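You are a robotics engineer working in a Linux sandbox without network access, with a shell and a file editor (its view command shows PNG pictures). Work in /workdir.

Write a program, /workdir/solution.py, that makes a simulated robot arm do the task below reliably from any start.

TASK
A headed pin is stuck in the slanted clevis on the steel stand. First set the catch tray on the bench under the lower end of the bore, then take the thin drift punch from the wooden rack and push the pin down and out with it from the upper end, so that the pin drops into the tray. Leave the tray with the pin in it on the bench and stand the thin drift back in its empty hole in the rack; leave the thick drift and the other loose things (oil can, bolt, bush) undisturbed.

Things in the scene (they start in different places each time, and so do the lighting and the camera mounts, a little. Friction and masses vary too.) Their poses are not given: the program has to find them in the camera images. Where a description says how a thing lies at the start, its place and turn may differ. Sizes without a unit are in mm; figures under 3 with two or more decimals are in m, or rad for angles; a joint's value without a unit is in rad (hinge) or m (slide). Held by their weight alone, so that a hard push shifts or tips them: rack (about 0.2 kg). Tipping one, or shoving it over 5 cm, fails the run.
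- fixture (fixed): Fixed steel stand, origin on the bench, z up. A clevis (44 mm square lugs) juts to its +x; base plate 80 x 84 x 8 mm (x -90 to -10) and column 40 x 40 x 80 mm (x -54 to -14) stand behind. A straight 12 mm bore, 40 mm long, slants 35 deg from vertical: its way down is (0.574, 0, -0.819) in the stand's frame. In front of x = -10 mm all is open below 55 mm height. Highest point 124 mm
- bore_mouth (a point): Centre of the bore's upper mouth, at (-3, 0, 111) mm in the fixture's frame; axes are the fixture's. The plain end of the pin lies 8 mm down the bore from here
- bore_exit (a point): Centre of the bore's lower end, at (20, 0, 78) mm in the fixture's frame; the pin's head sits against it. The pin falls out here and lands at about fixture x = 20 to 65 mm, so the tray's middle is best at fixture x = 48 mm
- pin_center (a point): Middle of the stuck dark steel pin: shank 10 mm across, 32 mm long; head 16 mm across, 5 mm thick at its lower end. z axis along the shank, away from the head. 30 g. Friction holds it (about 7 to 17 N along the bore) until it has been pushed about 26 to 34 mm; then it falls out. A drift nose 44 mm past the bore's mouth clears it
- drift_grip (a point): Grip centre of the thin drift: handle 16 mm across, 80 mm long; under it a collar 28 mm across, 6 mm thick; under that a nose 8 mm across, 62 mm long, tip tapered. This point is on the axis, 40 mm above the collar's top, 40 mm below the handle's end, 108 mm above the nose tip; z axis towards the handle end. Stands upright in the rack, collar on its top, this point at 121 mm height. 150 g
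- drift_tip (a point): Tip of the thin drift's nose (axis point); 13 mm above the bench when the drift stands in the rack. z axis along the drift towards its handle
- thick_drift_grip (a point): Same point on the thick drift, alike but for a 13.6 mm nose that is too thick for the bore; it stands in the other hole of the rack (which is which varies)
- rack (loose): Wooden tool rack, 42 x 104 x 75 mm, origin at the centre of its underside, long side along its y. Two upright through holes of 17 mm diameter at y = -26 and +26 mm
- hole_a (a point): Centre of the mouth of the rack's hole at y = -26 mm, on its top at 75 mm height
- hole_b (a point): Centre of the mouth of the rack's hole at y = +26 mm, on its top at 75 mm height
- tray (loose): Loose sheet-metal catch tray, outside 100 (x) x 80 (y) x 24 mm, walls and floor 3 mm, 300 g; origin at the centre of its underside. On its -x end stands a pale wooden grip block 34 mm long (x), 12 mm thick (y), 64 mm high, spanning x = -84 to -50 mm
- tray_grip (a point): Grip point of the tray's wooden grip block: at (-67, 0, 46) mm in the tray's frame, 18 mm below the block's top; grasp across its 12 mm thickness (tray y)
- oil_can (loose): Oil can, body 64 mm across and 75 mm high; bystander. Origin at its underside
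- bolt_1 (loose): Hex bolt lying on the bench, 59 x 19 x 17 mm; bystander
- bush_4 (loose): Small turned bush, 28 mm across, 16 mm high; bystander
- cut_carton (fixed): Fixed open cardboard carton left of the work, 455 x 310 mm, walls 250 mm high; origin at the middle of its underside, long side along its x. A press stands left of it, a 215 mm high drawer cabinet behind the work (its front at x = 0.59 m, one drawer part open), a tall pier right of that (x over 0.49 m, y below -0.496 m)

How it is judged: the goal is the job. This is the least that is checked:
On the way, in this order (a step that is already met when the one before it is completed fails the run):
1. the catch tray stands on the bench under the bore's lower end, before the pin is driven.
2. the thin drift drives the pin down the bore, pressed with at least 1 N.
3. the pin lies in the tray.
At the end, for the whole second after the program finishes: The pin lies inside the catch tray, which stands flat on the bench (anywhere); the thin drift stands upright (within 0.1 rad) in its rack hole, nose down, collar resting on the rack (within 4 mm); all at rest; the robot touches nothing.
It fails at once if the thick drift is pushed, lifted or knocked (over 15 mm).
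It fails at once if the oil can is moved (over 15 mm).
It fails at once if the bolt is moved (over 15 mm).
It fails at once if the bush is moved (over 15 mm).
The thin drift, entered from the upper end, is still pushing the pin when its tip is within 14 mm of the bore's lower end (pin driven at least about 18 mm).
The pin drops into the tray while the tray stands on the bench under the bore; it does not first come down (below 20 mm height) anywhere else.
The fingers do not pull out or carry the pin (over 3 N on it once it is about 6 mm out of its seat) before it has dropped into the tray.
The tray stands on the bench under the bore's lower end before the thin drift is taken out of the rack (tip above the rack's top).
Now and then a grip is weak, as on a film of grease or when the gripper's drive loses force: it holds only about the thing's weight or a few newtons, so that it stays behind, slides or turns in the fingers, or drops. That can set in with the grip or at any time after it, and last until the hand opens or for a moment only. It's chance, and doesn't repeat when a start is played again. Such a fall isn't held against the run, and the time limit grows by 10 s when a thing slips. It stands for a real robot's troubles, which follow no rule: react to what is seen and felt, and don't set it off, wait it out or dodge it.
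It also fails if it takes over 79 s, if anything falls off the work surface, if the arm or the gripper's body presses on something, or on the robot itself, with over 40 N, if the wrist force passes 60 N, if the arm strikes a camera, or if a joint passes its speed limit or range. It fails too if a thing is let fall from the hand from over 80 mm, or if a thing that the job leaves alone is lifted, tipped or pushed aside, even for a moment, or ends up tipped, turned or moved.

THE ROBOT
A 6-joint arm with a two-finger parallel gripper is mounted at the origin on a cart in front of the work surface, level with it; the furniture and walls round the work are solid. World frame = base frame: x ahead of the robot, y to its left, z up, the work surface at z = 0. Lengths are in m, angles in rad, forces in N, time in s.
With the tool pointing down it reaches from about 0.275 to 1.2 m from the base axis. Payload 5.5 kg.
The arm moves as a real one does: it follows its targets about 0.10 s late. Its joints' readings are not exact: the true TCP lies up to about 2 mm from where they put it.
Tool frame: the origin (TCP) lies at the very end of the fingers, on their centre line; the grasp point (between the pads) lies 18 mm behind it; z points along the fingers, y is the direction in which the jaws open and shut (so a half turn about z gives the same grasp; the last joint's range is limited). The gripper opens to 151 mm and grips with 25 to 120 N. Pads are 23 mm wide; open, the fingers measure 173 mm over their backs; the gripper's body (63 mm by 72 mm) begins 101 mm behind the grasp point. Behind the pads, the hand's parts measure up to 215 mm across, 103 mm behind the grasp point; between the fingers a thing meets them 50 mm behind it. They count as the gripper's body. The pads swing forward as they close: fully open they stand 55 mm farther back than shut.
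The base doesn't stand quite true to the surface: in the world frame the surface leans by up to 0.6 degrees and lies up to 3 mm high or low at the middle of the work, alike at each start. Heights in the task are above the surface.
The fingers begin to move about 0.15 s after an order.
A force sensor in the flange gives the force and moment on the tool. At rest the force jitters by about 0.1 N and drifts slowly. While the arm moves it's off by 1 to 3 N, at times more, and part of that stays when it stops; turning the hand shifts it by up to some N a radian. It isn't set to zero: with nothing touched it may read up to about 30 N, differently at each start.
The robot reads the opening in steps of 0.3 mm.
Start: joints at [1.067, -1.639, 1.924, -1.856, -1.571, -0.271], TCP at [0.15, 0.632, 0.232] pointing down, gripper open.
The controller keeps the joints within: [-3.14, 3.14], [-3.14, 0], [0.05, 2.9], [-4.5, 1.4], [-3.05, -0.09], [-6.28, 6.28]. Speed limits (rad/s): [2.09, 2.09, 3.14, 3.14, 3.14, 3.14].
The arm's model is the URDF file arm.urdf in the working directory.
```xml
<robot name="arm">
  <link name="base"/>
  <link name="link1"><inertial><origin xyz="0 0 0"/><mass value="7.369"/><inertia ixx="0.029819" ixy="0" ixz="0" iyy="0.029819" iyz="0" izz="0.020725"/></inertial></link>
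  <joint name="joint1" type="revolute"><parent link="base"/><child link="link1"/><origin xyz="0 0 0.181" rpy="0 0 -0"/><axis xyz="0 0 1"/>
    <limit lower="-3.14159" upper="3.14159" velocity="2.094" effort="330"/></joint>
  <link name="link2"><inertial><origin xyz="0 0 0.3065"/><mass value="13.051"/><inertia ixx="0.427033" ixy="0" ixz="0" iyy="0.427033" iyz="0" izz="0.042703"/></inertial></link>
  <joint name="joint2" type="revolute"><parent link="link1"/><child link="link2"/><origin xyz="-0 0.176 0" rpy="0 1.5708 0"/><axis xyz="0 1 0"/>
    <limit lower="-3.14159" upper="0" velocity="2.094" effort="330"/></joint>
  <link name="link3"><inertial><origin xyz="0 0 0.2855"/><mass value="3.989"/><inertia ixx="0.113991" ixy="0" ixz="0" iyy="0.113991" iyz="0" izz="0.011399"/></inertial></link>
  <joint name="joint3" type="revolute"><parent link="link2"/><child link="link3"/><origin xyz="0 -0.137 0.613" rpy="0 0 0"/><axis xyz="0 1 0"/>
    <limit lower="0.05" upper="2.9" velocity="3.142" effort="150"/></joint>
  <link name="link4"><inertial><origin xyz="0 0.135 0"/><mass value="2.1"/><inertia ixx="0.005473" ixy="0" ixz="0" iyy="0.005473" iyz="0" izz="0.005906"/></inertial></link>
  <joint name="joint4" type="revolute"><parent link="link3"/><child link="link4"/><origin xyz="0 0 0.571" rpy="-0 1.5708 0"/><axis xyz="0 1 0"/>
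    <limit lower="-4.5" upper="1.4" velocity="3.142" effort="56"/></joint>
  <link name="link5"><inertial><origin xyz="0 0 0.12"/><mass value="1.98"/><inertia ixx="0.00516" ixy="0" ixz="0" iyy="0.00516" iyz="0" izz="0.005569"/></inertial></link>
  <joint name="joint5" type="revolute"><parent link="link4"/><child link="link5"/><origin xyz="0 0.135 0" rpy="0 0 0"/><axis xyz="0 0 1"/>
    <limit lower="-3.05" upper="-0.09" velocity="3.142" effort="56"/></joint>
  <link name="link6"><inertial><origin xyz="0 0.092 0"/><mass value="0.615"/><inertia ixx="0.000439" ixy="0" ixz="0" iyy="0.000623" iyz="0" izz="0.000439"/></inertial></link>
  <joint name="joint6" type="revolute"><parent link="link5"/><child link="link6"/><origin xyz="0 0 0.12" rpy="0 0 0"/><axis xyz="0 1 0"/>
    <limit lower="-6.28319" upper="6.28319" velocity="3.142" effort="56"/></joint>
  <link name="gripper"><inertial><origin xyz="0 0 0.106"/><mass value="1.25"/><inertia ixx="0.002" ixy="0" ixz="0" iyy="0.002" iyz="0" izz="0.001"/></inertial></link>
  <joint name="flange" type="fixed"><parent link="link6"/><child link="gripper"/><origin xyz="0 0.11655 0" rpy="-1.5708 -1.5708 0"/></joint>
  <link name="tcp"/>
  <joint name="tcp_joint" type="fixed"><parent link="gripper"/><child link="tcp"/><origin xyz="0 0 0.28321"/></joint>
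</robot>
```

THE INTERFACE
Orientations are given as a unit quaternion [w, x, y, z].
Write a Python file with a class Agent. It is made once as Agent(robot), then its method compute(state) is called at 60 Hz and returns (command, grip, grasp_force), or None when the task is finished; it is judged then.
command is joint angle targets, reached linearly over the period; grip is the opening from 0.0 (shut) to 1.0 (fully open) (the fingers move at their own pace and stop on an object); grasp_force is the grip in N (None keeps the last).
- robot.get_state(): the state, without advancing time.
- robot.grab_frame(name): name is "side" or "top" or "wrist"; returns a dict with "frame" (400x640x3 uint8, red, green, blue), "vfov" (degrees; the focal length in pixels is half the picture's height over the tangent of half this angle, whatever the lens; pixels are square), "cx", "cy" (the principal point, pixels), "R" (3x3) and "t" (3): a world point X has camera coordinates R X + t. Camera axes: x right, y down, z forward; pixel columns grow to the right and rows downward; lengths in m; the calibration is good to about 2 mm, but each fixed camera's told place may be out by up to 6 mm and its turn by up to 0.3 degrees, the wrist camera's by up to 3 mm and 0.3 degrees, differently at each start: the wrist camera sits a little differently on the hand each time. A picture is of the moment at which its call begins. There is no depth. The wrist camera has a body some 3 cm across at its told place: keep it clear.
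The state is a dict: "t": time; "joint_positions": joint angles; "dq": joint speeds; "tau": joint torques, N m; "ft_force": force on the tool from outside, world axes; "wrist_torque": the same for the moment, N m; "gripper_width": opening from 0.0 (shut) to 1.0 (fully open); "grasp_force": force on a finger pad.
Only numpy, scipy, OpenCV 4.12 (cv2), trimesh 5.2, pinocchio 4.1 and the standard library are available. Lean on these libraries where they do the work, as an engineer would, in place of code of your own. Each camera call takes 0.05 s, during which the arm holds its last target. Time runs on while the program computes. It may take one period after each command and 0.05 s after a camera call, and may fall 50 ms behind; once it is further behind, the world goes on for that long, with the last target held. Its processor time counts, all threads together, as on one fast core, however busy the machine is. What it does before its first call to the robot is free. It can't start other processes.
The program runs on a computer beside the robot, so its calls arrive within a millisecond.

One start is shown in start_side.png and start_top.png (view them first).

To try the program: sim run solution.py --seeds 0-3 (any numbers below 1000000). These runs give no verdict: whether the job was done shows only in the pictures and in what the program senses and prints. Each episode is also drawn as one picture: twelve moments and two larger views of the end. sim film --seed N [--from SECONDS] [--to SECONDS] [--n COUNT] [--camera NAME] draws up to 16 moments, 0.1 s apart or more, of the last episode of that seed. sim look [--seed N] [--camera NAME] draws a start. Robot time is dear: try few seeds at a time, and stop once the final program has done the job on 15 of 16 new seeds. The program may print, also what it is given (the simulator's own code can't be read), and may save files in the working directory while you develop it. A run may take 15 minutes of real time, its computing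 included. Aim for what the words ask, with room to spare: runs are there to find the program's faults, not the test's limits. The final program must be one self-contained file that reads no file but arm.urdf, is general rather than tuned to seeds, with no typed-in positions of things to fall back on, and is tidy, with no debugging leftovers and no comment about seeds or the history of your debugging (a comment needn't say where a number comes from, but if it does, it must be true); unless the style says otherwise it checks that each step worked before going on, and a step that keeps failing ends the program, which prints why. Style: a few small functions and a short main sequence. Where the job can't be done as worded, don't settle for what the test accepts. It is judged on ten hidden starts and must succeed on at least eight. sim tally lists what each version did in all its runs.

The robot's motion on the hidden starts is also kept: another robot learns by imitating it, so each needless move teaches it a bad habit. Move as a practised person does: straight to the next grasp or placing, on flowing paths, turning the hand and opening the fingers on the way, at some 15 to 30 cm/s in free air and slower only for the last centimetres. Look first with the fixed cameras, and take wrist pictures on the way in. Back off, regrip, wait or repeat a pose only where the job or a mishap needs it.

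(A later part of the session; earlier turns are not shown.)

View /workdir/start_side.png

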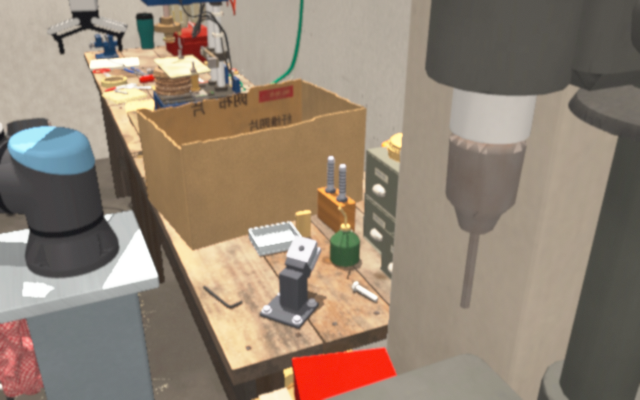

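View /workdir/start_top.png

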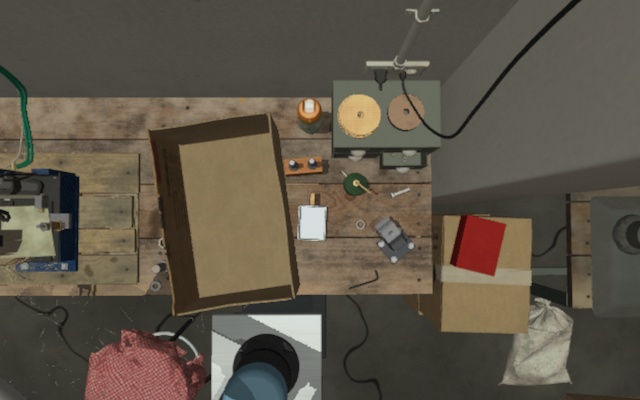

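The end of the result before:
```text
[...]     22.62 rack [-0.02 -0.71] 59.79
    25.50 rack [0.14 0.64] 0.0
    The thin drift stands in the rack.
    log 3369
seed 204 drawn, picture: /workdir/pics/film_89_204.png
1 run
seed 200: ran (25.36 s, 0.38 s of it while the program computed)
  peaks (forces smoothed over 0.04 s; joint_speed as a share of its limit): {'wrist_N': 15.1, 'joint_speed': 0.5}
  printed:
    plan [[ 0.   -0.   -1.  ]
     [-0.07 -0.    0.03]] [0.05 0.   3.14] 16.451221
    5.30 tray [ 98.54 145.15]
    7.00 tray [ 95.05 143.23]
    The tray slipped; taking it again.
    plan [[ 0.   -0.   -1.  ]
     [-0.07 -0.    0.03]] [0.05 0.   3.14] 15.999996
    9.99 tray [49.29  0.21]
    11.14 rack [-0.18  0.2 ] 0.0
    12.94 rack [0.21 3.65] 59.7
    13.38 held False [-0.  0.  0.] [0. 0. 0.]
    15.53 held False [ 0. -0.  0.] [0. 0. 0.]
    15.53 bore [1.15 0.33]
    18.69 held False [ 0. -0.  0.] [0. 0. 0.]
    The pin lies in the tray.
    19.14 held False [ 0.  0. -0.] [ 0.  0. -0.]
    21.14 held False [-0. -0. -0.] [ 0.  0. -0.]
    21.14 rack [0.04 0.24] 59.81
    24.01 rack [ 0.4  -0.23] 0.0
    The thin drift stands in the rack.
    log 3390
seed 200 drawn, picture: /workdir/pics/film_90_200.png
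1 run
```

```bash
cd /workdir && awk 'length>120' solution.py; grep -n "DBG\|dbg" solution.py; wc -l solution.py; cat solution.py
```

```bash
cd /workdir && sim run solution.py --seeds 300-307
```

```text
869 solution.py
"""Drive a stuck pin out of a slanted clevis into a catch tray, with the thin one of two drifts.

The top camera gives the layout; wrist pictures taken on the way in refine each pose by fitting the
thing's outline. The drifts look alike in the rack, so they are told apart by the play of the nose in
its hole. Lengths are in m unless marked; the shapes of things are written in mm.
"""
from contextlib import suppress

import cv2
import numpy as np
import pinocchio as pin
from numpy.linalg import inv, norm
from scipy.ndimage import uniform_filter1d

cv2.setNumThreads(1)
MM, DEG, DT = 1e-3, np.pi / 180, 1 / 60
MIRROR = np.array([1, -1, 1])


class Failure(Exception):
    """A step that cannot be completed."""


class Dropped(Exception):
    """The fingers have closed on nothing during a move."""


# ------------------------------------------------------------------ geometry

def frame(x=0., y=0., z=0., yaw=0., pitch=0., roll=0.):
    T = np.eye(4)
    T[:3, :3], T[:3, 3] = pin.rpy.rpyToMatrix(roll, pitch, yaw), (x, y, z)
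    return T


def apply(T, points):
    return points @ T[:3, :3].T + T[:3, 3]


def heading(T):
    return np.arctan2(T[1, 0], T[0, 0])


def planar(T):
    return np.array([*T[:2, 3], heading(T) % (2 * np.pi)])


def on_bench(place):
    return frame(place[0], place[1], BENCH_Z, place[2])


def upright(T):
    return frame(*T[:3, 3])


def placed(parts, T):
    return [apply(T, part) for part in parts]


def raised(T, dz):
    return frame(z=dz) @ T


def backed(hand, distance):
    """A hand pose drawn back along its fingers."""
    return hand @ frame(z=-distance)


def box(x0, x1, y0, y1, z0, z1, step=1000):
    """Lattice of points (the corners, by default) of a box given in mm."""
    axes = [np.linspace(a, b, int((b - a) / step) + 2) for a, b in ((x0, x1), (y0, y1), (z0, z1))]
    return MM * np.stack(np.meshgrid(*axes, indexing="ij"), -1).reshape(-1, 3)


def fence(x0, x1, y0, y1, heights, step=10):
    """Points round a rectangle at several heights, given in mm."""
    sides = (x0, x0, y0, y1), (x1, x1, y0, y1), (x0, x1, y0, y0), (x0, x1, y1, y1)
    return np.unique(np.vstack([box(*side, z, z, step) for side in sides for z in heights]), axis=0)


def rod(*rings):
    """Points on a turned part, from (radius, z) pairs in mm."""
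    angles = np.arange(0, 360, 18) * DEG
    return MM * np.array([(r * np.cos(a), r * np.sin(a), z) for r, z in rings for a in angles])


def hand_parts(gap):
    """Fingers, links and body in the tool frame, for a small opening in mm."""
    half = gap / 2
    side = [box(-12, 12, half, half + 10, -40, 0), box(-12, 12, half, half + 18, -80, -37),
            box(-25, 25, half + 10, half + 32, -120, -60)]
    return [*side, *(part * MIRROR for part in side), box(-15, 15, -40, 40, -200, -125)]


# Things are lists of convex parts. The drift's origin is its grip point.
MOUTH = frame(-3 * MM, 0, 111 * MM, pitch=-35 * DEG)          # on the stand; z points out of the bore
STAND = [box(-90, -10, -42, 42, 0, 8), box(-54, -14, -20, 20, 8, 88),
         apply(MOUTH, box(-22, 22, -22, 22, -40, 0))]
FACE = [box(-22, 22, -22, 22, 0, 0)]                          # in the mouth's frame
TRAY = [box(-50, 50, -40, 40, 0, 24), box(-84, -50, -6, 6, 0, 64)]
RACK = [box(-21, 21, -52, 52, 0, 75)]
SEATS = [frame(0, y * MM, 121 * MM) for y in (-26, 26)]       # the drifts in the rack
DRIFT = [rod((8, -40), (8, 35), (5.5, 39.5)), rod((14, -46), (14, -40)), rod((2.5, -108), (4, -103), (4, -46))]
TIP = np.array([0, 0, -108 * MM])
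BOLT = [box(-30, 30, -6, 6, 2, 14), box(-30, -21, -9, 9, 0, 17)]
BUSH = [rod((14, 0), (14, 16))]
CAN = [rod((32, 0), (32, 50))]
SPOUT, LOOP = MM * np.linspace((10, 0, 100), (48, 0, 146), 8), box(-50, -36, 0, 0, 45, 45, 4)
# The fixed cabinet's front and its open drawer, in the world frame.
CABINET = [fence(582, 600, -470, -190, (20, 130), 20), fence(540, 582, -470, -330, (20, 100), 20)]
DOWN = frame(roll=np.pi)
PADS = frame(z=18 * MM)                                       # from the grasp point to the TCP
BENCH_Z = -3.0 * MM                                           # measured height of the bench in the base frame


# ------------------------------------------------------------------ vision

class View:
    """A picture and its camera."""

    def __init__(self, shot):
        self.rgb = shot["frame"].astype(np.float32) + 5
        self.focal = len(self.rgb) / 2 / np.tan(shot["vfov"] * DEG / 2)
        self.centre = np.array([shot["cx"], shot["cy"]])
        self.T = np.vstack([np.c_[shot["R"], shot["t"]], [0, 0, 0, 1]])
        self.hidden = []

    def project(self, points):
        p = apply(self.T, points)
        return self.focal * p[..., :2] / np.maximum(p[..., 2:], 0.01) + self.centre

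    def colours(self, uv):
        return cv2.remap(self.rgb, uv.astype(np.float32), None, cv2.INTER_LINEAR, borderMode=cv2.BORDER_REPLICATE)

    def sample(self, points):
        """Warmth, brightness and greenness at world points, in logs so that shadows change brightness only."""
        r, g, b = cv2.split(self.colours(self.project(points)))
        return np.log(r / b), np.log(r + g + b), np.log(g / r)

    def brightness(self, T, points):
        return self.sample(apply(T, points)[None])[1].mean()

    def plan(self, height):
        """The work area's GRID seen at a height above the bench."""
        return self.sample(GRID + [0, 0, height])


CELL = 2.5 * MM
GRID = np.stack(np.meshgrid(np.arange(0.15, 0.72, CELL), np.arange(-0.54, 0.03, CELL), [BENCH_Z],
                            indexing="ij"), -1)[:, :, 0]


def footprint(parts, T, corner=GRID[0, 0], shape=GRID.shape[:2]):
    mask = np.zeros(shape, np.float32)
    for part in parts:
        cells = (apply(T, part) - corner)[:, 1::-1] / CELL
        cv2.fillConvexPoly(mask, cv2.convexHull(np.int32(cells * 16)), 1, shift=4)
    return mask


def search(image, parts, turns, name, least=0.2):
    """Pose on the bench at which a thing's footprint stands out most in an image on the GRID."""
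    low, high = np.vstack(parts).min(0), np.vstack(parts).max(0)
    n = int(norm((high - low)[:2]) / 2 / CELL) + 4
    best, pose = least, None
    for yaw in np.arange(0, turns, 10) * DEG:
        T = frame(yaw=yaw) @ frame(*-(low + high)[:2] / 2)
        inside = footprint(parts, T, -n * CELL, (2 * n + 1,) * 2)
        around = cv2.dilate(inside, np.ones((7, 7))) - inside
        match = cv2.matchTemplate(image, inside / inside.sum() - around / around.sum(), cv2.TM_CCORR)
        _, score, _, (j, i) = cv2.minMaxLoc(match)
        if score > best:
            best, pose = score, frame(*GRID[i + n, j + n]) @ T
    if pose is None:
        raise Failure(f"the {name} is not to be seen")
    return pose


def covers(corners, uv):
    """Which pixels lie in the convex hull of the corners, or within a pixel of it."""
    hull = cv2.convexHull(corners.astype(np.float32))[:, 0]
    side = np.roll(hull, -1, 0) - hull
    out = side[:, ::-1] * [1, -1] / (norm(side, axis=1)[:, None] + 1e-9)
    return (uv @ out.T - (hull * out).sum(1)).max(1) < 1


def outline(view, parts, T, others=()):
    """Points on a thing's visible silhouette, in its own frame, and their outward image normals."""
    shapes = [view.project(apply(T, part)) for part in parts]
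    screens = shapes + [view.project(part) for part in (*others, *view.hidden)]
    points, normals = [], []
    for part, shape in zip(parts, shapes):
        ring = cv2.convexHull(shape.astype(np.float32), returnPoints=False)[:, 0]
        ring = np.append(ring, ring[0])
        sides = np.diff(shape[ring], axis=0)
        arc = np.append(0, np.cumsum(norm(sides, axis=1)))
        along = np.arange(1, arc[-1], max(1.5, arc[-1] / 150))
        k = np.searchsorted(arc, along) - 1
        length = np.diff(arc)[k, None]
        p = part[ring[k]] + (part[ring[k + 1]] - part[ring[k]]) * (along - arc[k])[:, None] / length
        uv = view.project(apply(T, p))
        free = ((uv > 4) & (uv < np.array(view.rgb.shape[1::-1]) - 5)).all(1)
        for screen in screens:
            if screen is not shape:
                free &= ~covers(screen, uv)
        points.append(p[free])
        normals.append((sides[k, ::-1] * [1, -1] / length)[free])
    return np.vstack(points), np.vstack(normals)


def edge_offsets(view, uv, normals, reach, warmer):
    """Distance along each normal to the best edge within reach, and how distinct it is (0 to 1)."""
    steps = np.arange(-np.ceil(reach) - 1, np.ceil(reach) + 1.1, 0.5)
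    rgb = view.colours(uv[:, None] + normals[:, None] * steps[:, None])
    level = rgb.mean(1, keepdims=True) if reach < 2 else (rgb[:, :-4] + rgb[:, 4:]) / 2
    step = (rgb[:, :-4] - rgb[:, 4:]) / level
    warmth, light = step[..., 0] - step[..., 2], step.mean(2)
    edge = np.maximum(warmer * warmth, 0) if warmer else np.hypot(2 * warmth, light)
    steps = steps[2:-2]
    peak = steps[np.argmax(edge * np.exp(-0.3 * (steps / reach) ** 2), 1)]
    weight = edge ** 4 * (abs(steps - peak[:, None]) <= 1) + 1e-12
    return weight @ steps / weight.sum(1), np.clip(edge.max(1) / 0.15 - 0.3, 0, 1)


def fit(view, parts, start, spread, reach, warmer=0, others=()):
    """Slide a thing's outline onto the picture's edges; returns its pose and the share of edges met.

    spread: prior deviation of the pose about its own axes (mm, degrees); reach: search range in pixels;
    warmer: +1 or -1 for a thing warmer or cooler in colour than its background, 0 to take any edge.
    """
    scale = np.array(spread) * np.repeat([MM, DEG], 3)
    x, T = np.zeros(6), start
    for r in np.geomspace(reach, 1.5, 4):
        points, normals = outline(view, parts, T, others)
        if len(points) < 8:
            return start, 0.
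        uv = view.project(apply(T, points))
        gap, strength = edge_offsets(view, uv, normals, r, warmer)
        J = np.stack([((view.project(apply(T @ pin.exp6(d / 1000).homogeneous, points)) - uv)
                       * normals).sum(1) * 1000 for d in np.diag(scale)], 1)
        dx = np.zeros(6)
        for tolerance in np.geomspace(r, r / 3, 5):
            w = strength / (1 + ((gap - J @ dx) / tolerance) ** 2) ** 2
            dx = np.linalg.solve(J.T * w @ J + np.eye(6), J.T * w @ gap - x)
        x += dx
        T = start @ pin.exp6(x * scale).homogeneous
    return T, np.mean(strength * (abs(gap - J @ dx) < 1.2))


def best_fit(fits):
    return max(fits, key=lambda pose_and_share: pose_and_share[1])


def greyness(view, height):
    """0 on the wooden bench, 1 on bare metal."""
    warmth = view.plan(height)[0]
    return np.clip((np.median(warmth[60:160, 60:170]) - warmth) / 0.2 - 0.7, 0, 1)


def block_contrast(top, tray):
    """How much brighter than its surroundings the place of the tray's pale grip block is."""
    left, block, right = (top.brightness(tray, box(-80, -58, y, y, 64, 64, 4)) for y in (13, 0, -13))
    return block - (left + right) / 2


def find_main_things(top):
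    """Poses of the rack, the tray and the stand in the top picture."""
    flat = (6, 6, 0, 0, 0, 8)
    warmth = top.plan(75 * MM)[0]
    rack = search(np.clip((warmth - np.median(warmth)) / 0.3 - 0.7, 0, 1), RACK, 180, "rack")
    rack = fit(top, RACK, rack @ frame(yaw=np.pi * (rack[0, 0] < 0)), flat, 3, 1)[0]
    white = greyness(top, 24 * MM) * np.exp(top.plan(24 * MM)[1]) / 765
    tray = fit(top, TRAY[:1], search(white, TRAY[:1], 180, "tray"), flat, 3, -1)[0]
    tray = max(tray, tray @ frame(yaw=np.pi), key=lambda T: block_contrast(top, T))
    stand = search(greyness(top, 50 * MM) * (1 - footprint(TRAY, tray)), STAND, 360, "stand")
    return rack, tray, fit(top, STAND, stand, flat, 5, -1)[0]


def find_can(top):
    """Pose of the oil can, with its x axis along the bright spout."""
    can = fit(top, CAN, search(top.plan(50 * MM)[2], CAN, 1, "oil can", 0.05), (4, 4, 0, 0, 0, 0), 2)[0]
    return max((can @ frame(yaw=a) for a in np.arange(0, 360, 6) * DEG),
               key=lambda T: top.brightness(T, SPOUT) + top.brightness(T, LOOP))


def find_small_parts(top, taken):
    """Poses of the bolt and the bush: small, bright, grey things on the bench outside the cells taken."""
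    warmth, light, _ = top.plan(12 * MM)
    cool = cv2.blur(warmth, (15, 15)) - warmth
    metal = np.clip(2 * cool + 0.5 * np.minimum(light - cv2.blur(light, (15, 15)), 4 * cool), 0, 1)
    free = cv2.dilate(taken, np.ones((11, 11))) == 0
    free &= (GRID[..., 0] > 0.23) & (GRID[..., 0] < 0.6) & (GRID[..., 1] > -0.48)
    for parts, turns, name in (BOLT, 360, "bolt"), (BUSH, 1, "bush"):
        T = fit(top, parts, search(metal * free, parts, turns, name, 0.03), (3, 3, 0, 0, 0, 5), 2)[0]
        free &= cv2.dilate(footprint(parts, T), np.ones((5, 5))) == 0
        yield T


def find_obstacles(top, rack, tray, stand):
    """Points on everything nearby that the tray and the hand holding it must keep clear of."""
    can = find_can(top)
    things = (RACK, rack), (TRAY, tray), (STAND, stand), (CAN, can), (CABINET, frame())
    bolt, bush = find_small_parts(top, sum(footprint(*thing) for thing in things))
    points = np.vstack([
        *CABINET, *placed(BUSH, bush), *placed([*BOLT, fence(-20, 20, -6, 6, [8])], bolt),
        *placed([rod((32, 20), (32, 50)), SPOUT, LOOP, LOOP - [0, 0, 0.02]], can),
        apply(rack, fence(-21, 21, -52, 52, (20, 74))),
        *(apply(rack @ seat, rod((8, -10), (8, 15), (8, 40))[::4]) for seat in SEATS),
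        apply(stand, fence(-90, -10, -42, 42, [8])),
        apply(stand @ MOUTH, fence(-22, 22, -22, 22, range(-40, 1, 8)))])
    return points[np.minimum(*(norm((points - T[:3, 3])[:, :2], axis=1) for T in (tray, stand))) < 0.22]


def find_open_hand(view, hand):
    """The hand's pose as the wrist camera sees it, from the open fingers; this shows how the camera sits."""
    pad, root = box(-10.5, 10.5, 75.5, 86, -93, -56), box(-14, 14, 60, 110, -130, -90)
    roots = placed([root, root * MIRROR], hand)
    seen, share = fit(view, [pad, pad * MIRROR], hand, (2, 2, 2, 0, 0, 0.2), 6, others=roots)
    return seen if share > 0.4 else hand


def find_held_drift(view, parts, expected):
    """Pose of the drift in the fingers.

    The handle's end can be lost against a pale background, so collar and nose alone decide whether the
    drift has moved, and a turn must fit clearly better than a plain slide.
    """
    T, share = fit(view, parts[1:], expected, (0.2, 0.5, 4, 0, 0, 0), 3, others=[apply(expected, DRIFT[0])])
    if share > 0.65 and norm((T - expected)[:3, 3]) < 4 * MM:
        return expected
    fits = []
    for turn in 0, -5, 5, -10, 10:
        for slide in range(-48, 25, 8):
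            guess = expected @ frame(z=slide * MM, roll=turn * DEG)
            T, share = fit(view, parts, guess, (0.2, 0.5, 5, turn / 3, 0, 0), 3)
            fits.append((T, share - 0.06 * (turn != 0) - abs(turn) / 200 - abs(slide) / 2000))
    return best_fit(fits)[0]


def pin_in_tray(view, tray, stand):
    """Whether a narrow dark thing shows on the part of the tray's floor that the stand does not hide."""
< truncated lines 343-548 >
...      break

    def look(self):
        """A wrist picture, corrected for the camera's true mount; view.hand is the hand's pose in it."""
        view = View(self.robot.grab_frame("wrist"))
        view.hand = inv(view.T) @ self.told_mount
        view.T = self.mount @ inv(view.hand)
        view.hidden = [apply(view.hand, part) for part in hand_parts(self.gap())]
        return view


# ------------------------------------------------------------------ the job

DRIFT_GRASP = frame(yaw=-90 * DEG, pitch=10 * DEG) @ DOWN @ PADS   # the hand leans away from the carton


class Job:
    """What is known of the scene, and the steps of the job."""

    def __init__(self, arm):
        self.arm = arm
        top = View(arm.robot.grab_frame("top"))
        self.rack, self.tray, self.stand = find_main_things(top)
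        self.obstacles = find_obstacles(top, self.rack, self.tray, self.stand)
        self.hole, self.kind = 0, None   # the rack hole in use, and what its drift has proved to be
        self.held = inv(DRIFT_GRASP)     # the drift in the tool frame

    def run(self):
        yield from self.place_tray()
        for _ in range(3):
            with suppress(Dropped):
                yield from self.take_thin_drift()
                yield from self.approach_bore()
                break
            print("The drift fell from the fingers; looking for it in its hole.")
        else:
            raise Failure("the drift keeps falling")
        yield from self.drive_pin()
        with suppress(Dropped):
            yield from self.leave_bore()
            yield from self.return_drift()
        yield from self.leave_rack()

    # ---- where things are

    def seat(self, hole):
        return self.rack @ SEATS[hole]

    def over_hole(self, height):
        """Hand pose that holds the drift at a height above its seat in the rack."""
        return raised(upright(self.seat(self.hole)), height) @ inv(self.held)

    def in_bore(self, depth):
        """Hand pose that holds the drift's tip at a depth in the bore."""
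        return self.stand @ MOUTH @ frame(z=-TIP[2] - depth) @ inv(self.held)

    def depth(self, drift):
        """How deep in the bore the tip of a drift so posed is."""
        return -apply(inv(self.stand @ MOUTH) @ drift, TIP)[2]

    def see_tray(self, view, *guesses):
        fits = [fit(view, TRAY[:1], T, (8, 8, 0, 0, 0, 4), 10, -1, placed(TRAY[1:], T) + placed(STAND, self.stand))
                for T in guesses]
        self.tray, share = best_fit(fits)
        if share < 0.25:
            raise Failure("the wrist camera does not find the tray")

    def see_stand(self, view):
        self.stand, _ = fit(view, STAND, self.stand, (2, 2, 0, 0, 0, 1), 3, -1, placed(TRAY, self.tray))

    def see_bore(self, view):
        drift = placed(DRIFT, view.hand @ self.held)
        mouth, share = fit(view, FACE, self.stand @ MOUTH, (3, 3, 0, 0, 0, 1), 5, 0, drift)
        if share > 0.5:
            self.stand = mouth @ inv(MOUTH)

    def see_rack(self, view, drift):
        """Refit the rack, then the collar of our drift from its expected pose; None if it is not there."""
        other = placed(DRIFT[:2], self.seat(1 - self.hole))
        self.rack, _ = fit(view, RACK, self.rack, (3, 3, 0, 0, 0, 1.5), 4, 1, other + placed(DRIFT, drift))
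        T, share = fit(view, DRIFT[1:2], drift, (2, 2, 0, 0, 0, 0), 4, -1, [other[0], apply(drift, DRIFT[0])])
        return T if share > 0.5 else None

    def see_held(self, view, parts=DRIFT):
        """Whether the drift has moved in the fingers; if so, its new pose there is taken over."""
        expected = view.hand @ self.held
        T = find_held_drift(view, parts, expected)
        moved = norm(apply(T, TIP) - apply(expected, TIP)) > 4 * MM
        if moved:
            self.held = inv(view.hand) @ T
        return moved

    def slipped(self, view):
        """Whether the grip has failed while the drift's nose is in a hole."""
        return self.see_held(view, DRIFT[:2]) or self.arm.weak()

    # ---- the tray

    def place_tray(self):
        arm = self.arm
        grasp, via, goal = plan_tray_move(self.obstacles, self.tray, self.stand)
        yield from self.approach_tray(grasp)
        for _ in range(5):
            yield from arm.descend(self.tray @ grasp, backed)
            arrived = yield from self.carry_tray(grasp, via, goal)
            yield from arm.release(TRAY_GAP)
            left = on_bench(planar(arm.target @ inv(grasp)))
            if arrived:
                yield from arm.move([backed(arm.target, 0.09)], end=NEAR)
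            view = arm.look()
            self.see_tray(view, left, self.tray)
            self.see_stand(view)
            T = inv(self.stand) @ self.tray
            if norm((T - goal)[:2, 3]) < 10 * MM and catch_margin(*planar(T)) > 6 * MM:
                return
            print("The tray slipped; taking it again.")
            grasp, via, goal = plan_tray_move(self.obstacles, self.tray, self.stand)
            if not arrived and abs((inv(arm.target) @ self.tray @ grasp)[1, 3]) > 4 * MM:
                yield from arm.move([backed(arm.target, 0.06)], end=NEAR)
        raise Failure("the tray does not get under the bore")

    def approach_tray(self, grasp):
        """Pass over the carton, and correct the top camera's error with a wrist picture on the way down."""
        arm, before = self.arm, self.tray
        near = backed(self.tray @ grasp, 0.14)
        over = raised(near, 0.32 - near[2, 3])
        a, b = coordinates(arm.target), coordinates(over)
        rise = 0.9 * a + 0.1 * b + [0, 0, 0.09, 0, 0, 0]
        round_base = (a + b) / 2 + [0.08, 0, 0.05, 0, 0, 0]
        arm.opening = TRAY_GAP / FULL_GAP
        yield from arm.move([frame(*rise) @ DOWN, frame(*round_base) @ DOWN, over, near], end=NEAR, blend=0.1)
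        view = arm.look()
        self.see_tray(view, before)
        shift = upright(self.tray - before)
        self.obstacles, self.rack, self.stand = apply(shift, self.obstacles), shift @ self.rack, shift @ self.stand
        self.see_stand(view)

    def carry_tray(self, grasp, via, goal):
        """Grip the tray and set it down at its goal; returns False if a slip or a bump cut the way short."""
        arm = self.arm
        dragging, bumped = changed(arm.moment, 0.75, periods=10), arm.pressed(18)
        places = planar(self.tray), planar(self.stand @ via), planar(self.stand @ goal)
        path = [on_bench(curve(*places, u)) @ grasp for u in np.linspace(0, 1, 13)]
        lifted = [raised(T, TRAY_LIFT) for T in path] + [raised(path[-1], 2 * MM)]
        with suppress(Dropped):
            if (yield from arm.close(12)):
                yield from arm.move([raised(path[0], 5 * MM)], NEAR, end=NEAR)
                if (yield from arm.move(lifted, 0.24, CREEP, 0.012, lambda: dragging() or bumped() or arm.weak())):
                    yield from arm.move([raised(path[-1], -3 * MM)], CREEP, stop=arm.pressed(3))
                    return True
                down = raised(arm.target, path[0][2, 3] + MM - arm.target[2, 3])
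                yield from arm.move([down], SLOW, stop=arm.pressed(6))
        return False

    # ---- taking the drift

    def take_thin_drift(self):
        yield from self.approach_drift()
        for _ in range(7):
            if (yield from self.grip_drift()):
                self.kind = self.kind or (yield from self.feel_play())
                if self.kind == "thin" and (yield from self.lift_drift()):
                    return
            yield from self.arm.release(DRIFT_GAP)
            if self.kind == "thick":
                print("This drift has too little play to be the thin one; taking the other.")
                self.hole, self.kind = 1 - self.hole, None
                yield from self.approach_drift()
            else:
                print("The drift slipped at the rack; taking it again.")
        raise Failure("the thin drift cannot be told from the thick one, or cannot be held")

    def approach_drift(self):
        arm, self.held = self.arm, inv(DRIFT_GRASP)
        arm.opening = DRIFT_GAP / FULL_GAP
        clear = raised(arm.target, max(0, 0.185 - arm.target[2, 3]))
        yield from arm.move([clear, self.over_hole(0.1), self.over_hole(0.07)], end=NEAR, blend=0.04)

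    def grip_drift(self):
        drift = self.see_rack(self.arm.look(), self.seat(self.hole))
        if drift is None:
            raise Failure("the drift does not stand in its hole")
        self.held = inv(DRIFT_GRASP)
        yield from self.arm.descend(upright(drift) @ DRIFT_GRASP, raised)
        return (yield from self.arm.close(16))

    def feel_play(self):
        """Ease the gripped drift sideways: "thin" has 4.5 mm of play, "thick" 1.7 mm; None if the grip gave way."""
        arm, grasp = self.arm, self.arm.target
        yield from arm.move([raised(grasp, 1.5 * MM)], SLOW)
        yield from arm.wait(0.15)
        touched = changed(arm.moment, 0.25)
        aside = frame(*self.rack[:3, 1] * 3.5 * MM) @ self.over_hole(1.5 * MM)
        free = yield from arm.move([aside], CREEP, stop=touched)
        if free:
            yield from arm.wait(0.15)
            view, free = arm.look(), not touched()
            drift = self.see_rack(view, view.hand @ self.held)
            if free and drift is not None and (inv(self.seat(self.hole)) @ drift)[1, 3] > 2.6 * MM:
                return "thin"
        kind = None if free or arm.weak() else "thick"
        yield from arm.move([raised(grasp, 1.5 * MM), raised(grasp, 0.3 * MM)], 0.015, blend=0)
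        return kind

    def lift_drift(self):
        """Draw most of the nose out of the rack; puts the drift back unless it has come along firmly."""
        arm = self.arm
        if (yield from arm.move([self.over_hole(0.006), self.over_hole(0.04)], 0.15, NEAR, 0.005, arm.weak)):
            if not self.slipped(arm.look()):
                return True
        yield from self.seat_drift()
        return False

    # ---- driving the pin

    def approach_bore(self):
        yield from self.arm.move([self.over_hole(0.18), self.in_bore(-0.095), self.in_bore(-0.04)], end=NEAR)

    def enter_bore(self):
        """Aim with a wrist picture and ease the tip in, onto the pin; returns False if it met the stand."""
        arm = self.arm
        view = arm.look()
        self.see_held(view)
        self.see_bore(view)
        return ((yield from arm.move([self.in_bore(-0.015), self.in_bore(-0.006)], NEAR, 0.012, 0.005, arm.pressed(8)))
                and (yield from arm.move([self.in_bore(0.006)], 0.012, end=0.012, stop=arm.pressed(23))))

    def drive_pin(self):
        arm, inside = self.arm, False
        for _ in range(5):
            if inside or (yield from self.enter_bore()):
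                yield from arm.move([self.in_bore(0.048)], 0.025, stop=arm.pressed(28))
                view = arm.look()
                slipped = self.slipped(view)
                depth = self.depth(arm.target @ self.held)
                inside = slipped and depth > 0.02
                if inside:
                    depth = yield from self.regrip_in_bore()
                if depth > 0.046:
                    return self.report_pin(view)
            if not inside:
                print("The drift jammed at the bore; aiming again.")
                yield from arm.move([self.in_bore(-0.035)], NEAR)
        raise Failure("the drift does not get through the bore")

    def report_pin(self, view):
        caught = (pin_in_tray(view, self.tray, self.stand)
                  or pin_in_tray(View(self.arm.robot.grab_frame("top")), self.tray, self.stand))
        print("The pin lies in the tray." if caught else "The pin is out, but does not show in the tray.")

    def regrip_in_bore(self):
        """Let the bore and the lower finger carry the drift, and grip afresh; returns the tip's depth."""
        print("The drift slipped in the bore; taking it again.")
        arm, mouth = self.arm, self.stand @ MOUTH
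        yield from arm.release(24)
        yield from arm.wait(0.3)
        view = arm.look()
        drift, _ = best_fit(fit(view, DRIFT[:2], mouth @ frame(z=-TIP[2] - depth * MM), (3, 0.5, 4, 1, 3, 0), 4)
                            for depth in range(8, 63, 6))
        depth, self.held = self.depth(drift), inv(DRIFT_GRASP)
        yield from arm.move([self.in_bore(depth)], NEAR, stop=arm.pressed(10))
        if not (yield from arm.close(16)):
            raise Failure("the drift cannot be gripped again in the bore")
        return depth

    # ---- putting the drift back

    def leave_bore(self):
        arm = self.arm
        for _ in range(4):
            yield from arm.move([self.in_bore(0.02)], NEAR, end=NEAR)
            if not self.slipped(arm.look()):
                return
            yield from arm.move([self.in_bore(0.055)], SLOW, stop=arm.pressed(8))
            yield from self.regrip_in_bore()
        raise Failure("the drift does not come out of the bore")

    def return_drift(self):
        arm = self.arm
        yield from arm.move([self.in_bore(-0.07), self.over_hole(0.18), self.over_hole(0.11)], end=NEAR)
        for _ in range(3):
            view = arm.look()
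            self.see_held(view)
            self.see_rack(view, view.hand @ self.held)
            if (yield from arm.move([self.over_hole(0.08), self.over_hole(0.068)], 0.15, SLOW, 0.005, arm.pressed(8))):
                if (yield from arm.move([self.over_hole(0.055)], SLOW, end=SLOW, stop=arm.pressed(5))):
                    return (yield from self.seat_drift())
            print("The drift missed its hole; aiming again.")
            yield from arm.move([raised(arm.target, 0.03)], NEAR)
        raise Failure("the drift does not enter its hole")

    def seat_drift(self):
        """Lower the drift, its nose in the hole, until the collar rests on the rack."""
        arm = self.arm
        height = min(0.003, arm.target[2, 3] - self.over_hole(0)[2, 3])
        if (yield from arm.move([self.over_hole(height)], NEAR, end=CREEP, stop=arm.pressed(6))):
            yield from arm.move([self.over_hole(-0.005)], CREEP, stop=arm.pressed(3))

    def leave_rack(self):
        arm, self.held = self.arm, inv(DRIFT_GRASP)
        yield from arm.release(DRIFT_GAP)
        yield from arm.move([raised(arm.target, max(0, 0.185 - arm.target[2, 3])), self.over_hole(0.09)])
        if self.see_rack(arm.look(), self.seat(self.hole)) is None:
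            raise Failure("the drift does not stand in its hole")
        print("The thin drift stands in the rack.")


class Agent:
    def __init__(self, robot):
        self.arm = Arm(robot)
        self.steps = self.work()

    def work(self):
        try:
            yield from Job(self.arm).run()
        except (Failure, Dropped) as reason:
            print(f"Stopped: {reason}.")

    def compute(self, state):
        self.arm.state = state
        for _ in self.steps:
            return self.arm.q, self.arm.opening, GRIP
        return None
```

```text
seed 300: ran (25.29 s, 0.17 s of it while the program computed)
  peaks (forces smoothed over 0.04 s; joint_speed as a share of its limit): {'wrist_N': 12.78, 'joint_speed': 0.47}
  printed:
    The pin lies in the tray.
    The thin drift stands in the rack.
seed 301: ran (27.33 s, 0.47 s of it while the program computed)
  peaks (forces smoothed over 0.04 s; joint_speed as a share of its limit): {'wrist_N': 13.55, 'joint_speed': 0.47}
  printed:
    This drift has too little play to be the thin one; taking the other.
    The pin lies in the tray.
    The thin drift stands in the rack.
seed 302: ran (25.02 s, 0.46 s of it while the program computed)
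  peaks (forces smoothed over 0.04 s; joint_speed as a share of its limit): {'wrist_N': 12.36, 'joint_speed': 0.49}
  printed:
    The pin lies in the tray.
    The thin drift stands in the rack.
seed 303: ran (26.54 s, 0.23 s of it while the program computed)
  peaks (forces smoothed over 0.04 s; joint_speed as a share of its limit): {'wrist_N': 11.94, 'joint_speed': 0.47}
  printed:
    The drift slipped at the rack; taking it again.
    The pin lies in the tray.
    The thin drift stands in the rack.
seed 304: ran (24.66 s, 0.12 s of it while the program computed)
  peaks (forces smoothed over 0.04 s; joint_speed as a share of its limit): {'wrist_N': 10.28, 'joint_speed': 0.46}
  printed:
    The pin lies in the tray.
    The thin drift stands in the rack.
seed 305: ran (28.62 s, 0.38 s of it while the program computed)
  peaks (forces smoothed over 0.04 s; joint_speed as a share of its limit): {'wrist_N': 13.71, 'joint_speed': 0.48}
  printed:
    This drift has too little play to be the thin one; taking the other.
    The drift slipped in the bore; taking it again.
    The pin lies in the tray.
    The thin drift stands in the rack.
seed 306: ran (1.68 s, 0.28 s of it while the program computed)
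  peaks (forces smoothed over 0.04 s; joint_speed as a share of its limit): {'wrist_N': 0.03, 'joint_speed': 0.0}
  printed:
    Stopped: the tray cannot be set under the bore without shifting a thing that must be left alone.
seed 307: ran (28.53 s, 0.23 s of it while the program computed)
  peaks (forces smoothed over 0.04 s; joint_speed as a share of its limit): {'wrist_N': 14.11, 'joint_speed': 0.45}
  printed:
    This drift has too little play to be the thin one; taking the other.
    The pin lies in the tray.
    The thin drift stands in the rack.
seed 300 drawn, picture: /workdir/pics/film_98_300.png
seed 301 drawn, picture: /workdir/pics/film_98_301.png
seed 302 drawn, picture: /workdir/pics/film_98_302.png
seed 303 drawn, picture: /workdir/pics/film_98_303.png
seed 304 drawn, picture: /workdir/pics/film_98_304.png
seed 305 drawn, picture: /workdir/pics/film_98_305.png
seed 307 drawn, picture: /workdir/pics/film_98_307.png
8 run
```

```bash
cd /workdir && sed -n 340,550p solution.py
```

```bash
cd /workdir && sim look --seed 306 --camera top; sim look --seed 306 --camera side; ls dev; ls data | head -60
```

```text
def pin_in_tray(view, tray, stand):
    """Whether a narrow dark thing shows on the part of the tray's floor that the stand does not hide."""
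    floor = apply(tray, box(-44, 44, -34, 34, 8, 8, 2)[::2]).reshape(46, 36, 3)
    light = view.sample(floor)[1]
    hidden = np.any([covers(view.project(apply(stand, part)), view.project(floor).reshape(-1, 2)) for part in STAND], 0)
    hidden = cv2.dilate(np.uint8(hidden.reshape(light.shape)), np.ones((5, 5))) > 0
    dark = cv2.morphologyEx(np.where(hidden, 0, light), cv2.MORPH_BLACKHAT, np.ones((11, 11)))
    return np.sum(dark[~hidden] > 0.35) > 40


# ------------------------------------------------------------------ planning the tray's move

TRAY_GAP, DRIFT_GAP = 24, 28                                  # openings before a grasp, mm
TRAY_LIFT = 13 * MM


def clearance(points, places, boxes):
    """Least distance from the points to boxes (corners, frame) that ride on a tray at places (x, y, yaw)."""
    flat = (points[:, 0] + 1j * points[:, 1] - places[..., :1] - 1j * places[..., 1:2]) * np.exp(-1j * places[..., 2:])
    local = np.float32(flat.real), np.float32(flat.imag), np.float32(points[:, 2] - BENCH_Z)
    least = np.inf
    for corners, T in boxes:
        rows = np.float32(inv(T @ frame(*corners.mean(0))))
        out = [abs(r[0] * local[0] + r[1] * local[1] + r[2] * local[2] + r[3]) - np.float32(size / 2)
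               for r, size in zip(rows, np.ptp(corners, axis=0))]
        least = np.minimum(least, np.maximum(np.maximum(out[0], out[1]), out[2]).min(-1))
    return least


def shortfall(gap, wanted):
    return (np.maximum(wanted - gap, 0) / MM) ** 2


def catch_margin(x, y, yaw):
    """How far inside the walls the pin's landing strip lies, for a tray so placed in the stand's frame."""
    ends = [(end * MM - x - 1j * y) * np.exp(-1j * yaw) for end in (20, 65)]
    return np.min([np.minimum(47 * MM - abs(p.real), 37 * MM - abs(p.imag)) for p in ends], 0)


def tray_solids(grasp, gap):
    """Boxes for the tray, tall enough to cover its lift, and for the hand on it."""
    tray = [(np.vstack([part - [0, 0, 0.03], part + [0, 0, TRAY_LIFT]]), frame()) for part in TRAY]
    hand = [np.vstack([part, part * MIRROR]) for part in hand_parts(gap)[:3]] + [box(-32, 32, -45, 45, -250, -119)]
    return tray + [(part, grasp) for part in hand]


def tray_goals(points, start, stand, boxes):
    """The cheapest few free places under the bore, each with a different turn, and their costs."""
    x, y, turn = np.meshgrid(np.arange(36, 57, 2) * MM, np.arange(-24, 25, 6) * MM, np.arange(-105, 106, 15) * DEG)
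    x, y, turn = (a.reshape(-1, a.shape[-1]) for a in (x, y, turn))
    goals = apply(stand, np.stack([x, y, 0 * x], -1))
    goals[..., 2] = heading(stand) + np.pi + turn
    gap, catch = clearance(points, goals, boxes), catch_margin(x, y, turn)
    cost = (shortfall(gap, 9 * MM) + shortfall(catch, 18 * MM) / 4 + (np.hypot(x - 48 * MM, y) / (5 * MM)) ** 2
            + 2 * abs(turn) + 2 * abs(goals[..., 2] - start[2]))
    cost[(gap < MM) | (catch < 6 * MM)] = np.inf
    best = sorted(zip(cost.argmin(0), range(cost.shape[1])), key=lambda k: cost[k])[:5]
    return [(goals[k], cost[k]) for k in best if np.isfinite(cost[k])]


def curve(start, via, goal, u):
    return (1 - u) ** 2 * start + 2 * u * (1 - u) * via + u ** 2 * goal


def plan_tray_move(points, tray, stand):
    """The grasp, in the tray's frame; the control point and the end of its curved path, in the stand's frame."""
    start = planar(tray)
    grasps = [frame(-68 * MM, 0, z * MM, pitch=lean * DEG) @ DOWN @ PADS
              for lean in (0, -10, 10, -20, 20, -30) for z in (48, 56)]
    grasp = min(grasps, key=lambda g: shortfall(clearance(points, start, tray_solids(g, TRAY_GAP)[2:]), 7 * MM))
    carried = tray_solids(grasp, 12)
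    wanted = min(clearance(points, start, carried), 9 * MM)
    offsets = np.arange(-80, 81, 40) * MM
    bends = np.array([(dx, dy, dyaw) for dx in offsets for dy in offsets for dyaw in (0, -0.6, 0.6)])
    best, choice = np.inf, None
    for goal, cost in tray_goals(points, start, stand, tray_solids(grasp, TRAY_GAP)):
        if cost < best:
            vias = (start + goal) / 2 + bends
            gap = clearance(points, curve(start, vias, goal, np.linspace(0, 1, 18)[1:-1, None, None]), carried).min(0)
            total = cost + shortfall(gap, wanted) + norm(bends * [50, 50, 3], axis=1)
            total[gap < min(wanted - MM, MM)] = np.inf
            if total.min() < best:
                best, choice = total.min(), (vias[total.argmin()], goal)
    if choice is None:
        raise Failure("the tray cannot be set under the bore without shifting a thing that must be left alone")
    return grasp, *(inv(stand) @ on_bench(place) for place in choice)


# ------------------------------------------------------------------ the arm

FAST, NEAR, SLOW, CREEP = 0.29, 0.10, 0.03, 0.007             # speeds, m/s
ACCELERATION = 0.7
FULL_GAP = 151                                                # mm
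GRIP = 60.                                                    # N
HAND_MOMENT = 3.2                                             # N m, measured with the hand tilted
LEVER = np.repeat([1, 0.18], 3)                               # path length per m and per rad


def coordinates(T):
    """x, y, z, yaw, pitch, roll of a hand pose; the yaw runs clockwise from the start pose."""
    roll, pitch, yaw = pin.rpy.matrixToRpy((T @ DOWN)[:3, :3].copy())
    return np.array([*T[:3, 3], (yaw - 85 * DEG) % (2 * np.pi) - 275 * DEG, pitch, roll])


def changed(reading, limit, periods=1):
    """A test, called once a period, for a reading staying more than the limit from its present value."""
    rest, changes = reading(), [0.] * periods

    def test():
        changes.append(norm(reading() - rest))
        return min(changes[-periods:]) > limit
    return test


class Arm:
    """Motion, gripper and wrist camera. The generator methods yield once per control period."""

    def __init__(self, robot):
        self.model = pin.buildModelFromUrdf("arm.urdf")
        self.data, self.tcp = self.model.createData(), self.model.getFrameId("tcp")
        self.robot, self.state = robot, robot.get_state()
        self.q = np.array(self.state["joint_positions"])
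        self.target = self.pose()
        self.speed, self.opening = 0., 1.
        view = View(robot.grab_frame("wrist"))
        self.told_mount, self.mount = view.T @ self.target, view.T @ find_open_hand(view, self.target)

    def forward(self, q):
        pin.framesForwardKinematics(self.model, self.data, q)
        return self.data.oMf[self.tcp].homogeneous

    def pose(self):
        return self.forward(np.array(self.state["joint_positions"]))

    def gap(self):
        return FULL_GAP * self.state["gripper_width"]

    def aim(self, T):
        self.target = T
        for _ in range(3):
            error = pin.log6(inv(self.forward(self.q)) @ T).vector
            self.q = self.q + np.linalg.solve(pin.computeFrameJacobian(self.model, self.data, self.q, self.tcp), error)

    def move(self, poses, speed=FAST, end=0., blend=0.05, stop=None):
        """Flow through hand poses with rounded corners; returns False if stop() cut the move short."""
        knots = np.array([coordinates(T) for T in (self.target, *poses)])
        lengths = np.append(0, np.cumsum(norm(np.diff(knots, axis=0) * LEVER, axis=1) + 1e-9))
        total = lengths[-1]
        arc = np.linspace(0, total, 400)
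        n = min(int(400 * blend / total), 200)
        path = np.array([np.interp(arc, lengths, k) for k in knots.T])
        path = uniform_filter1d(np.pad(path, ((0, 0), (n, n)), "reflect", reflect_type="odd"), 2 * n + 1)[:, n:n + 400]
        s = 0.
        while s < total:
            if self.opening == 0 and self.gap() < 4:
                self.speed = 0.
                raise Dropped("the fingers have lost what they held")
            if stop and stop():
                self.aim(self.pose())
                self.speed = 0.
                return False
            self.speed = min(max(speed, self.speed - ACCELERATION * DT), self.speed + ACCELERATION * DT,
                             np.sqrt(end ** 2 + 1.6 * ACCELERATION * (total - s)))
            s += max(self.speed, 0.002) * DT
            self.aim(frame(*(np.interp(s, arc, c) for c in path)) @ DOWN)
            yield
        self.speed = min(self.speed, end)
        return True

    def force(self):
        return np.array(self.state["ft_force"])

    def moment(self):
        """The horizontal wrist moment, less that of the hand's weight: a fine sense of sideways force."""
        return (self.state["wrist_torque"] - HAND_MOMENT * np.cross(self.pose()[:3, 2], [0, 0, -1]))[:2]

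    def pressed(self, limit):
        return changed(self.force, limit)

    def weak(self):
        return self.state["grasp_force"] < 0.6 * GRIP

    def descend(self, grasp, back):
        """Line up with a grasp pose early on the way, and go straight in; back is raised or backed."""
        height = max(0, self.target[2, 3] - grasp[2, 3])
        if not (yield from self.move([back(grasp, 0.7 * height), grasp], 0.2, blend=0.02, stop=self.pressed(10))):
            raise Failure("the hand met something on its way down to a grasp")

    def wait(self, seconds):
        for _ in range(round(seconds / DT)):
            yield

    def close(self, width):
        """Grip a thing of the given width in mm; returns whether it is between the pads."""
        self.opening = 0.
        for _ in range(40):
            yield
            if not self.weak():
                break
        yield from self.wait(0.1)
        return width - 5 < self.gap() < width + 2

    def release(self, gap):
        self.opening = gap / FULL_GAP
        for _ in range(60):
            yield
            if self.gap() > gap - 4:
                break

    def look(self):
        """A wrist picture, corrected for the camera's true mount; view.hand is the hand's pose in it."""
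```

```text
picture: /workdir/pics/look_3.png
picture: /workdir/pics/look_4.png
base.py
cal.py
f1.py
f2.py
f3.py
fault.py
go.sh
grab.py
h2.py
harness.py
hook.py
look.py
plan.py
show.py
sol_dbg.py
t1.py
t10.py
t2.py
t3.py
t4.py
t5.py
t6.py
t7.py
t8.py
t9.py
try.py
v1.py
v2.py
vis.py
log_1721.pkl
log_1797.pkl
log_1798.pkl
log_1997.pkl
log_1999.pkl
log_2000.pkl
log_2001.pkl
log_2038.pkl
log_2041.pkl
log_2199.pkl
log_2200.pkl
log_2201.pkl
log_2255.pkl
log_2256.pkl
log_2258.pkl
log_2292.pkl
log_2449.pkl
log_2474.pkl
log_2578.pkl
log_2579.pkl
log_2580.pkl
log_2581.pkl
log_2610.pkl
log_2618.pkl
log_2949.pkl
log_3030.pkl
log_3036.pkl
log_3084.pkl
log_3275.pkl
log_3297.pkl
log_3369.pkl
log_3390.pkl
look_1128.pkl
o.txt
out1.txt
out2.txt
out3.txt
s0.pkl
s1.pkl
s10.pkl
s11.pkl
s12.pkl
s13.pkl
s14.pkl
s15.pkl
s16.pkl
s17.pkl
s18.pkl
s19.pkl
s2.pkl
s20.pkl
s21.pkl
s22.pkl
s23.pkl
s24.pkl
s25.pkl
s26.pkl
s27.pkl
s28.pkl
s29.pkl
```

View /workdir/pics/look_3.png

```bash
cd /workdir && cat dev/grab.py; echo ----; cat dev/t9.py; echo ----; cat dev/t10.py; echo ---; cat dev/t7.py; echo; cat dev/t6.py
```

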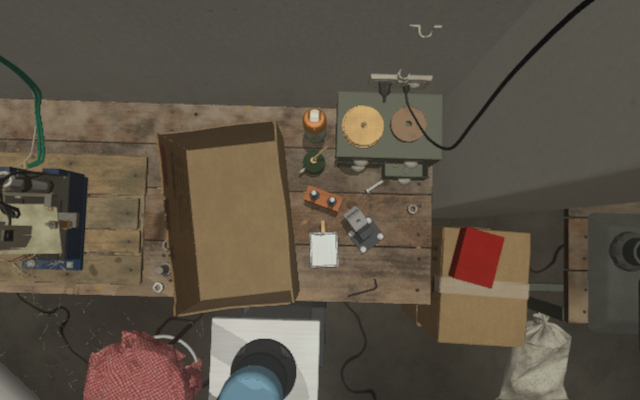

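```text
import pickle,time,os,glob
class Agent:
    def __init__(s,robot): s.r=robot
    def compute(s,st):
        d={n:s.r.grab_frame(n) for n in("side","top","wrist")}; d['st']=st

        pickle.dump(d,open('/workdir/data/start_%d_%d.pkl'%(time.time()*1000,os.getpid()),'wb'))
        print(os.getpid(),int(time.time()*1000))
        return None
----
import sys;sys.path.insert(0,'dev')
from show import *
np.set_printoptions(precision=1,suppress=True,linewidth=170)
for p in(2001,2038,2041):
    st,V=load(p);tr=[(v,it) for n,t,v,it in V if n=='tray'];S=tr[1][1][1][1];o=[]
    for v,it in tr:
        T,s=fit(v,STAND,S,(2,2,0,0,0,1),3,-1,placed(TRAY,it[0][1]));U,s2=fit(v,TRAY[:1],it[0][1],(8,8,0,0,0,4),10,-1,placed(TRAY[1:],it[0][1])+placed(STAND,S))
        o+=[(inv(S)@T)[:2,3]/MM,round(s,2),(inv(it[0][1])@U)[:2,3]/MM,round(s2,2)]
    v,it=[(v,it) for n,t,v,it in V if n=='bore'][0];T,s=fit(v,FACE,S@MOUTH,(3,3,0,0,0,1),5,0,placed(DRIFT,it[1][1]));print(*o,'bore',(inv(S@MOUTH)@T)[:2,3]/MM,round(s,2))
----
import sys,glob,time;sys.path.insert(0,'dev')
from show import *
np.set_printoptions(precision=1,suppress=True,linewidth=170)
N=[];S=[]
for f in sorted(glob.glob('data/log_*.pkl')):
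    p=int(f[9:-4])
    if p<1997: continue
    st,V=load(p);last=None
    for n,t,v,it in V:
        if n=='held' and t!=last: last=t;(S if p in(2449,2474) else N).append((p,t,v,DRIFT[:len(it[0][0])]))
r=[]
for p,t,v,parts in N:
    e=v.hand@inv(DRIFT_GRASP);T,sh=fit(v,parts[1:],e,(0.2,0.5,4,0,0,0),3,others=[apply(e,DRIFT[0])]);r.append((sh,(inv(e)@T)[2,3]/MM))
    if find_held_drift(v,parts,e) is not e: print('searched',p,t,r[-1],(apply(inv(e)@find_held_drift(v,parts,e),TIP)-TIP)/MM)
r=np.array(r);print(len(N),np.sort(r[:,0])[:6].round(2).tolist(),r[:,1].min(),r[:,1].max())
for p,t,v,parts in S:
    e=v.hand@inv(DRIFT_GRASP);t0=time.process_time();print(p,round(t,1),(apply(inv(e)@find_held_drift(v,parts,e),TIP)-TIP)/MM,round(time.process_time()-t0,2))
for sl,tu in((8,0),(20,0),(0,4),(0,-8),(15,6)):
    E=[]
    for p,t,v,parts in N:
        if len(parts)==3:
            g=v.hand@inv(DRIFT_GRASP);T=find_held_drift(v,parts,g@inv(frame(z=-sl*MM,roll=tu*DEG)));E.append(abs(apply(inv(g)@T,TIP)-TIP)[1]/MM)
    print(sl,tu,len(E),np.percentile(E,[50,80,90,100]))
---
import sys;sys.path.insert(0,'dev')
from show import *
np.set_printoptions(precision=2,suppress=True,linewidth=150)
for p in(1797,1798):
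    st,V=load(p)
    for n,t,v,it in V:
        if n!='held':continue
        v.hidden=placed(hand_parts(13.5),v.hand);g=v.hand@inv(DRIFT_GRASP)
        for parts in DRIFT,DRIFT[:2]:
            T,sh=fit(v,parts,g,(0.2,1,5,3,0,0),3);print(round(t,1),round(sh,2),(apply(inv(g)@T,TIP)-TIP)/MM,len(outline(v,parts,T)[0]),end='   ')
        print()

import sys;sys.path.insert(0,'dev')
from show import *
I=[]
for p in(1797,1798):
    st,V=load(p)
    for n,t,v,it in V:
        if n=='bore' or (n=='held' and (17<t<19 and p==1797 or 24<t<25)): I.append(cv2.resize(np.uint8(v.rgb-5)[:260,120:480,::-1],None,fx=2.5,fy=2.5,interpolation=2))
cv2.imwrite('pics/a.png',tile(I,2))
```

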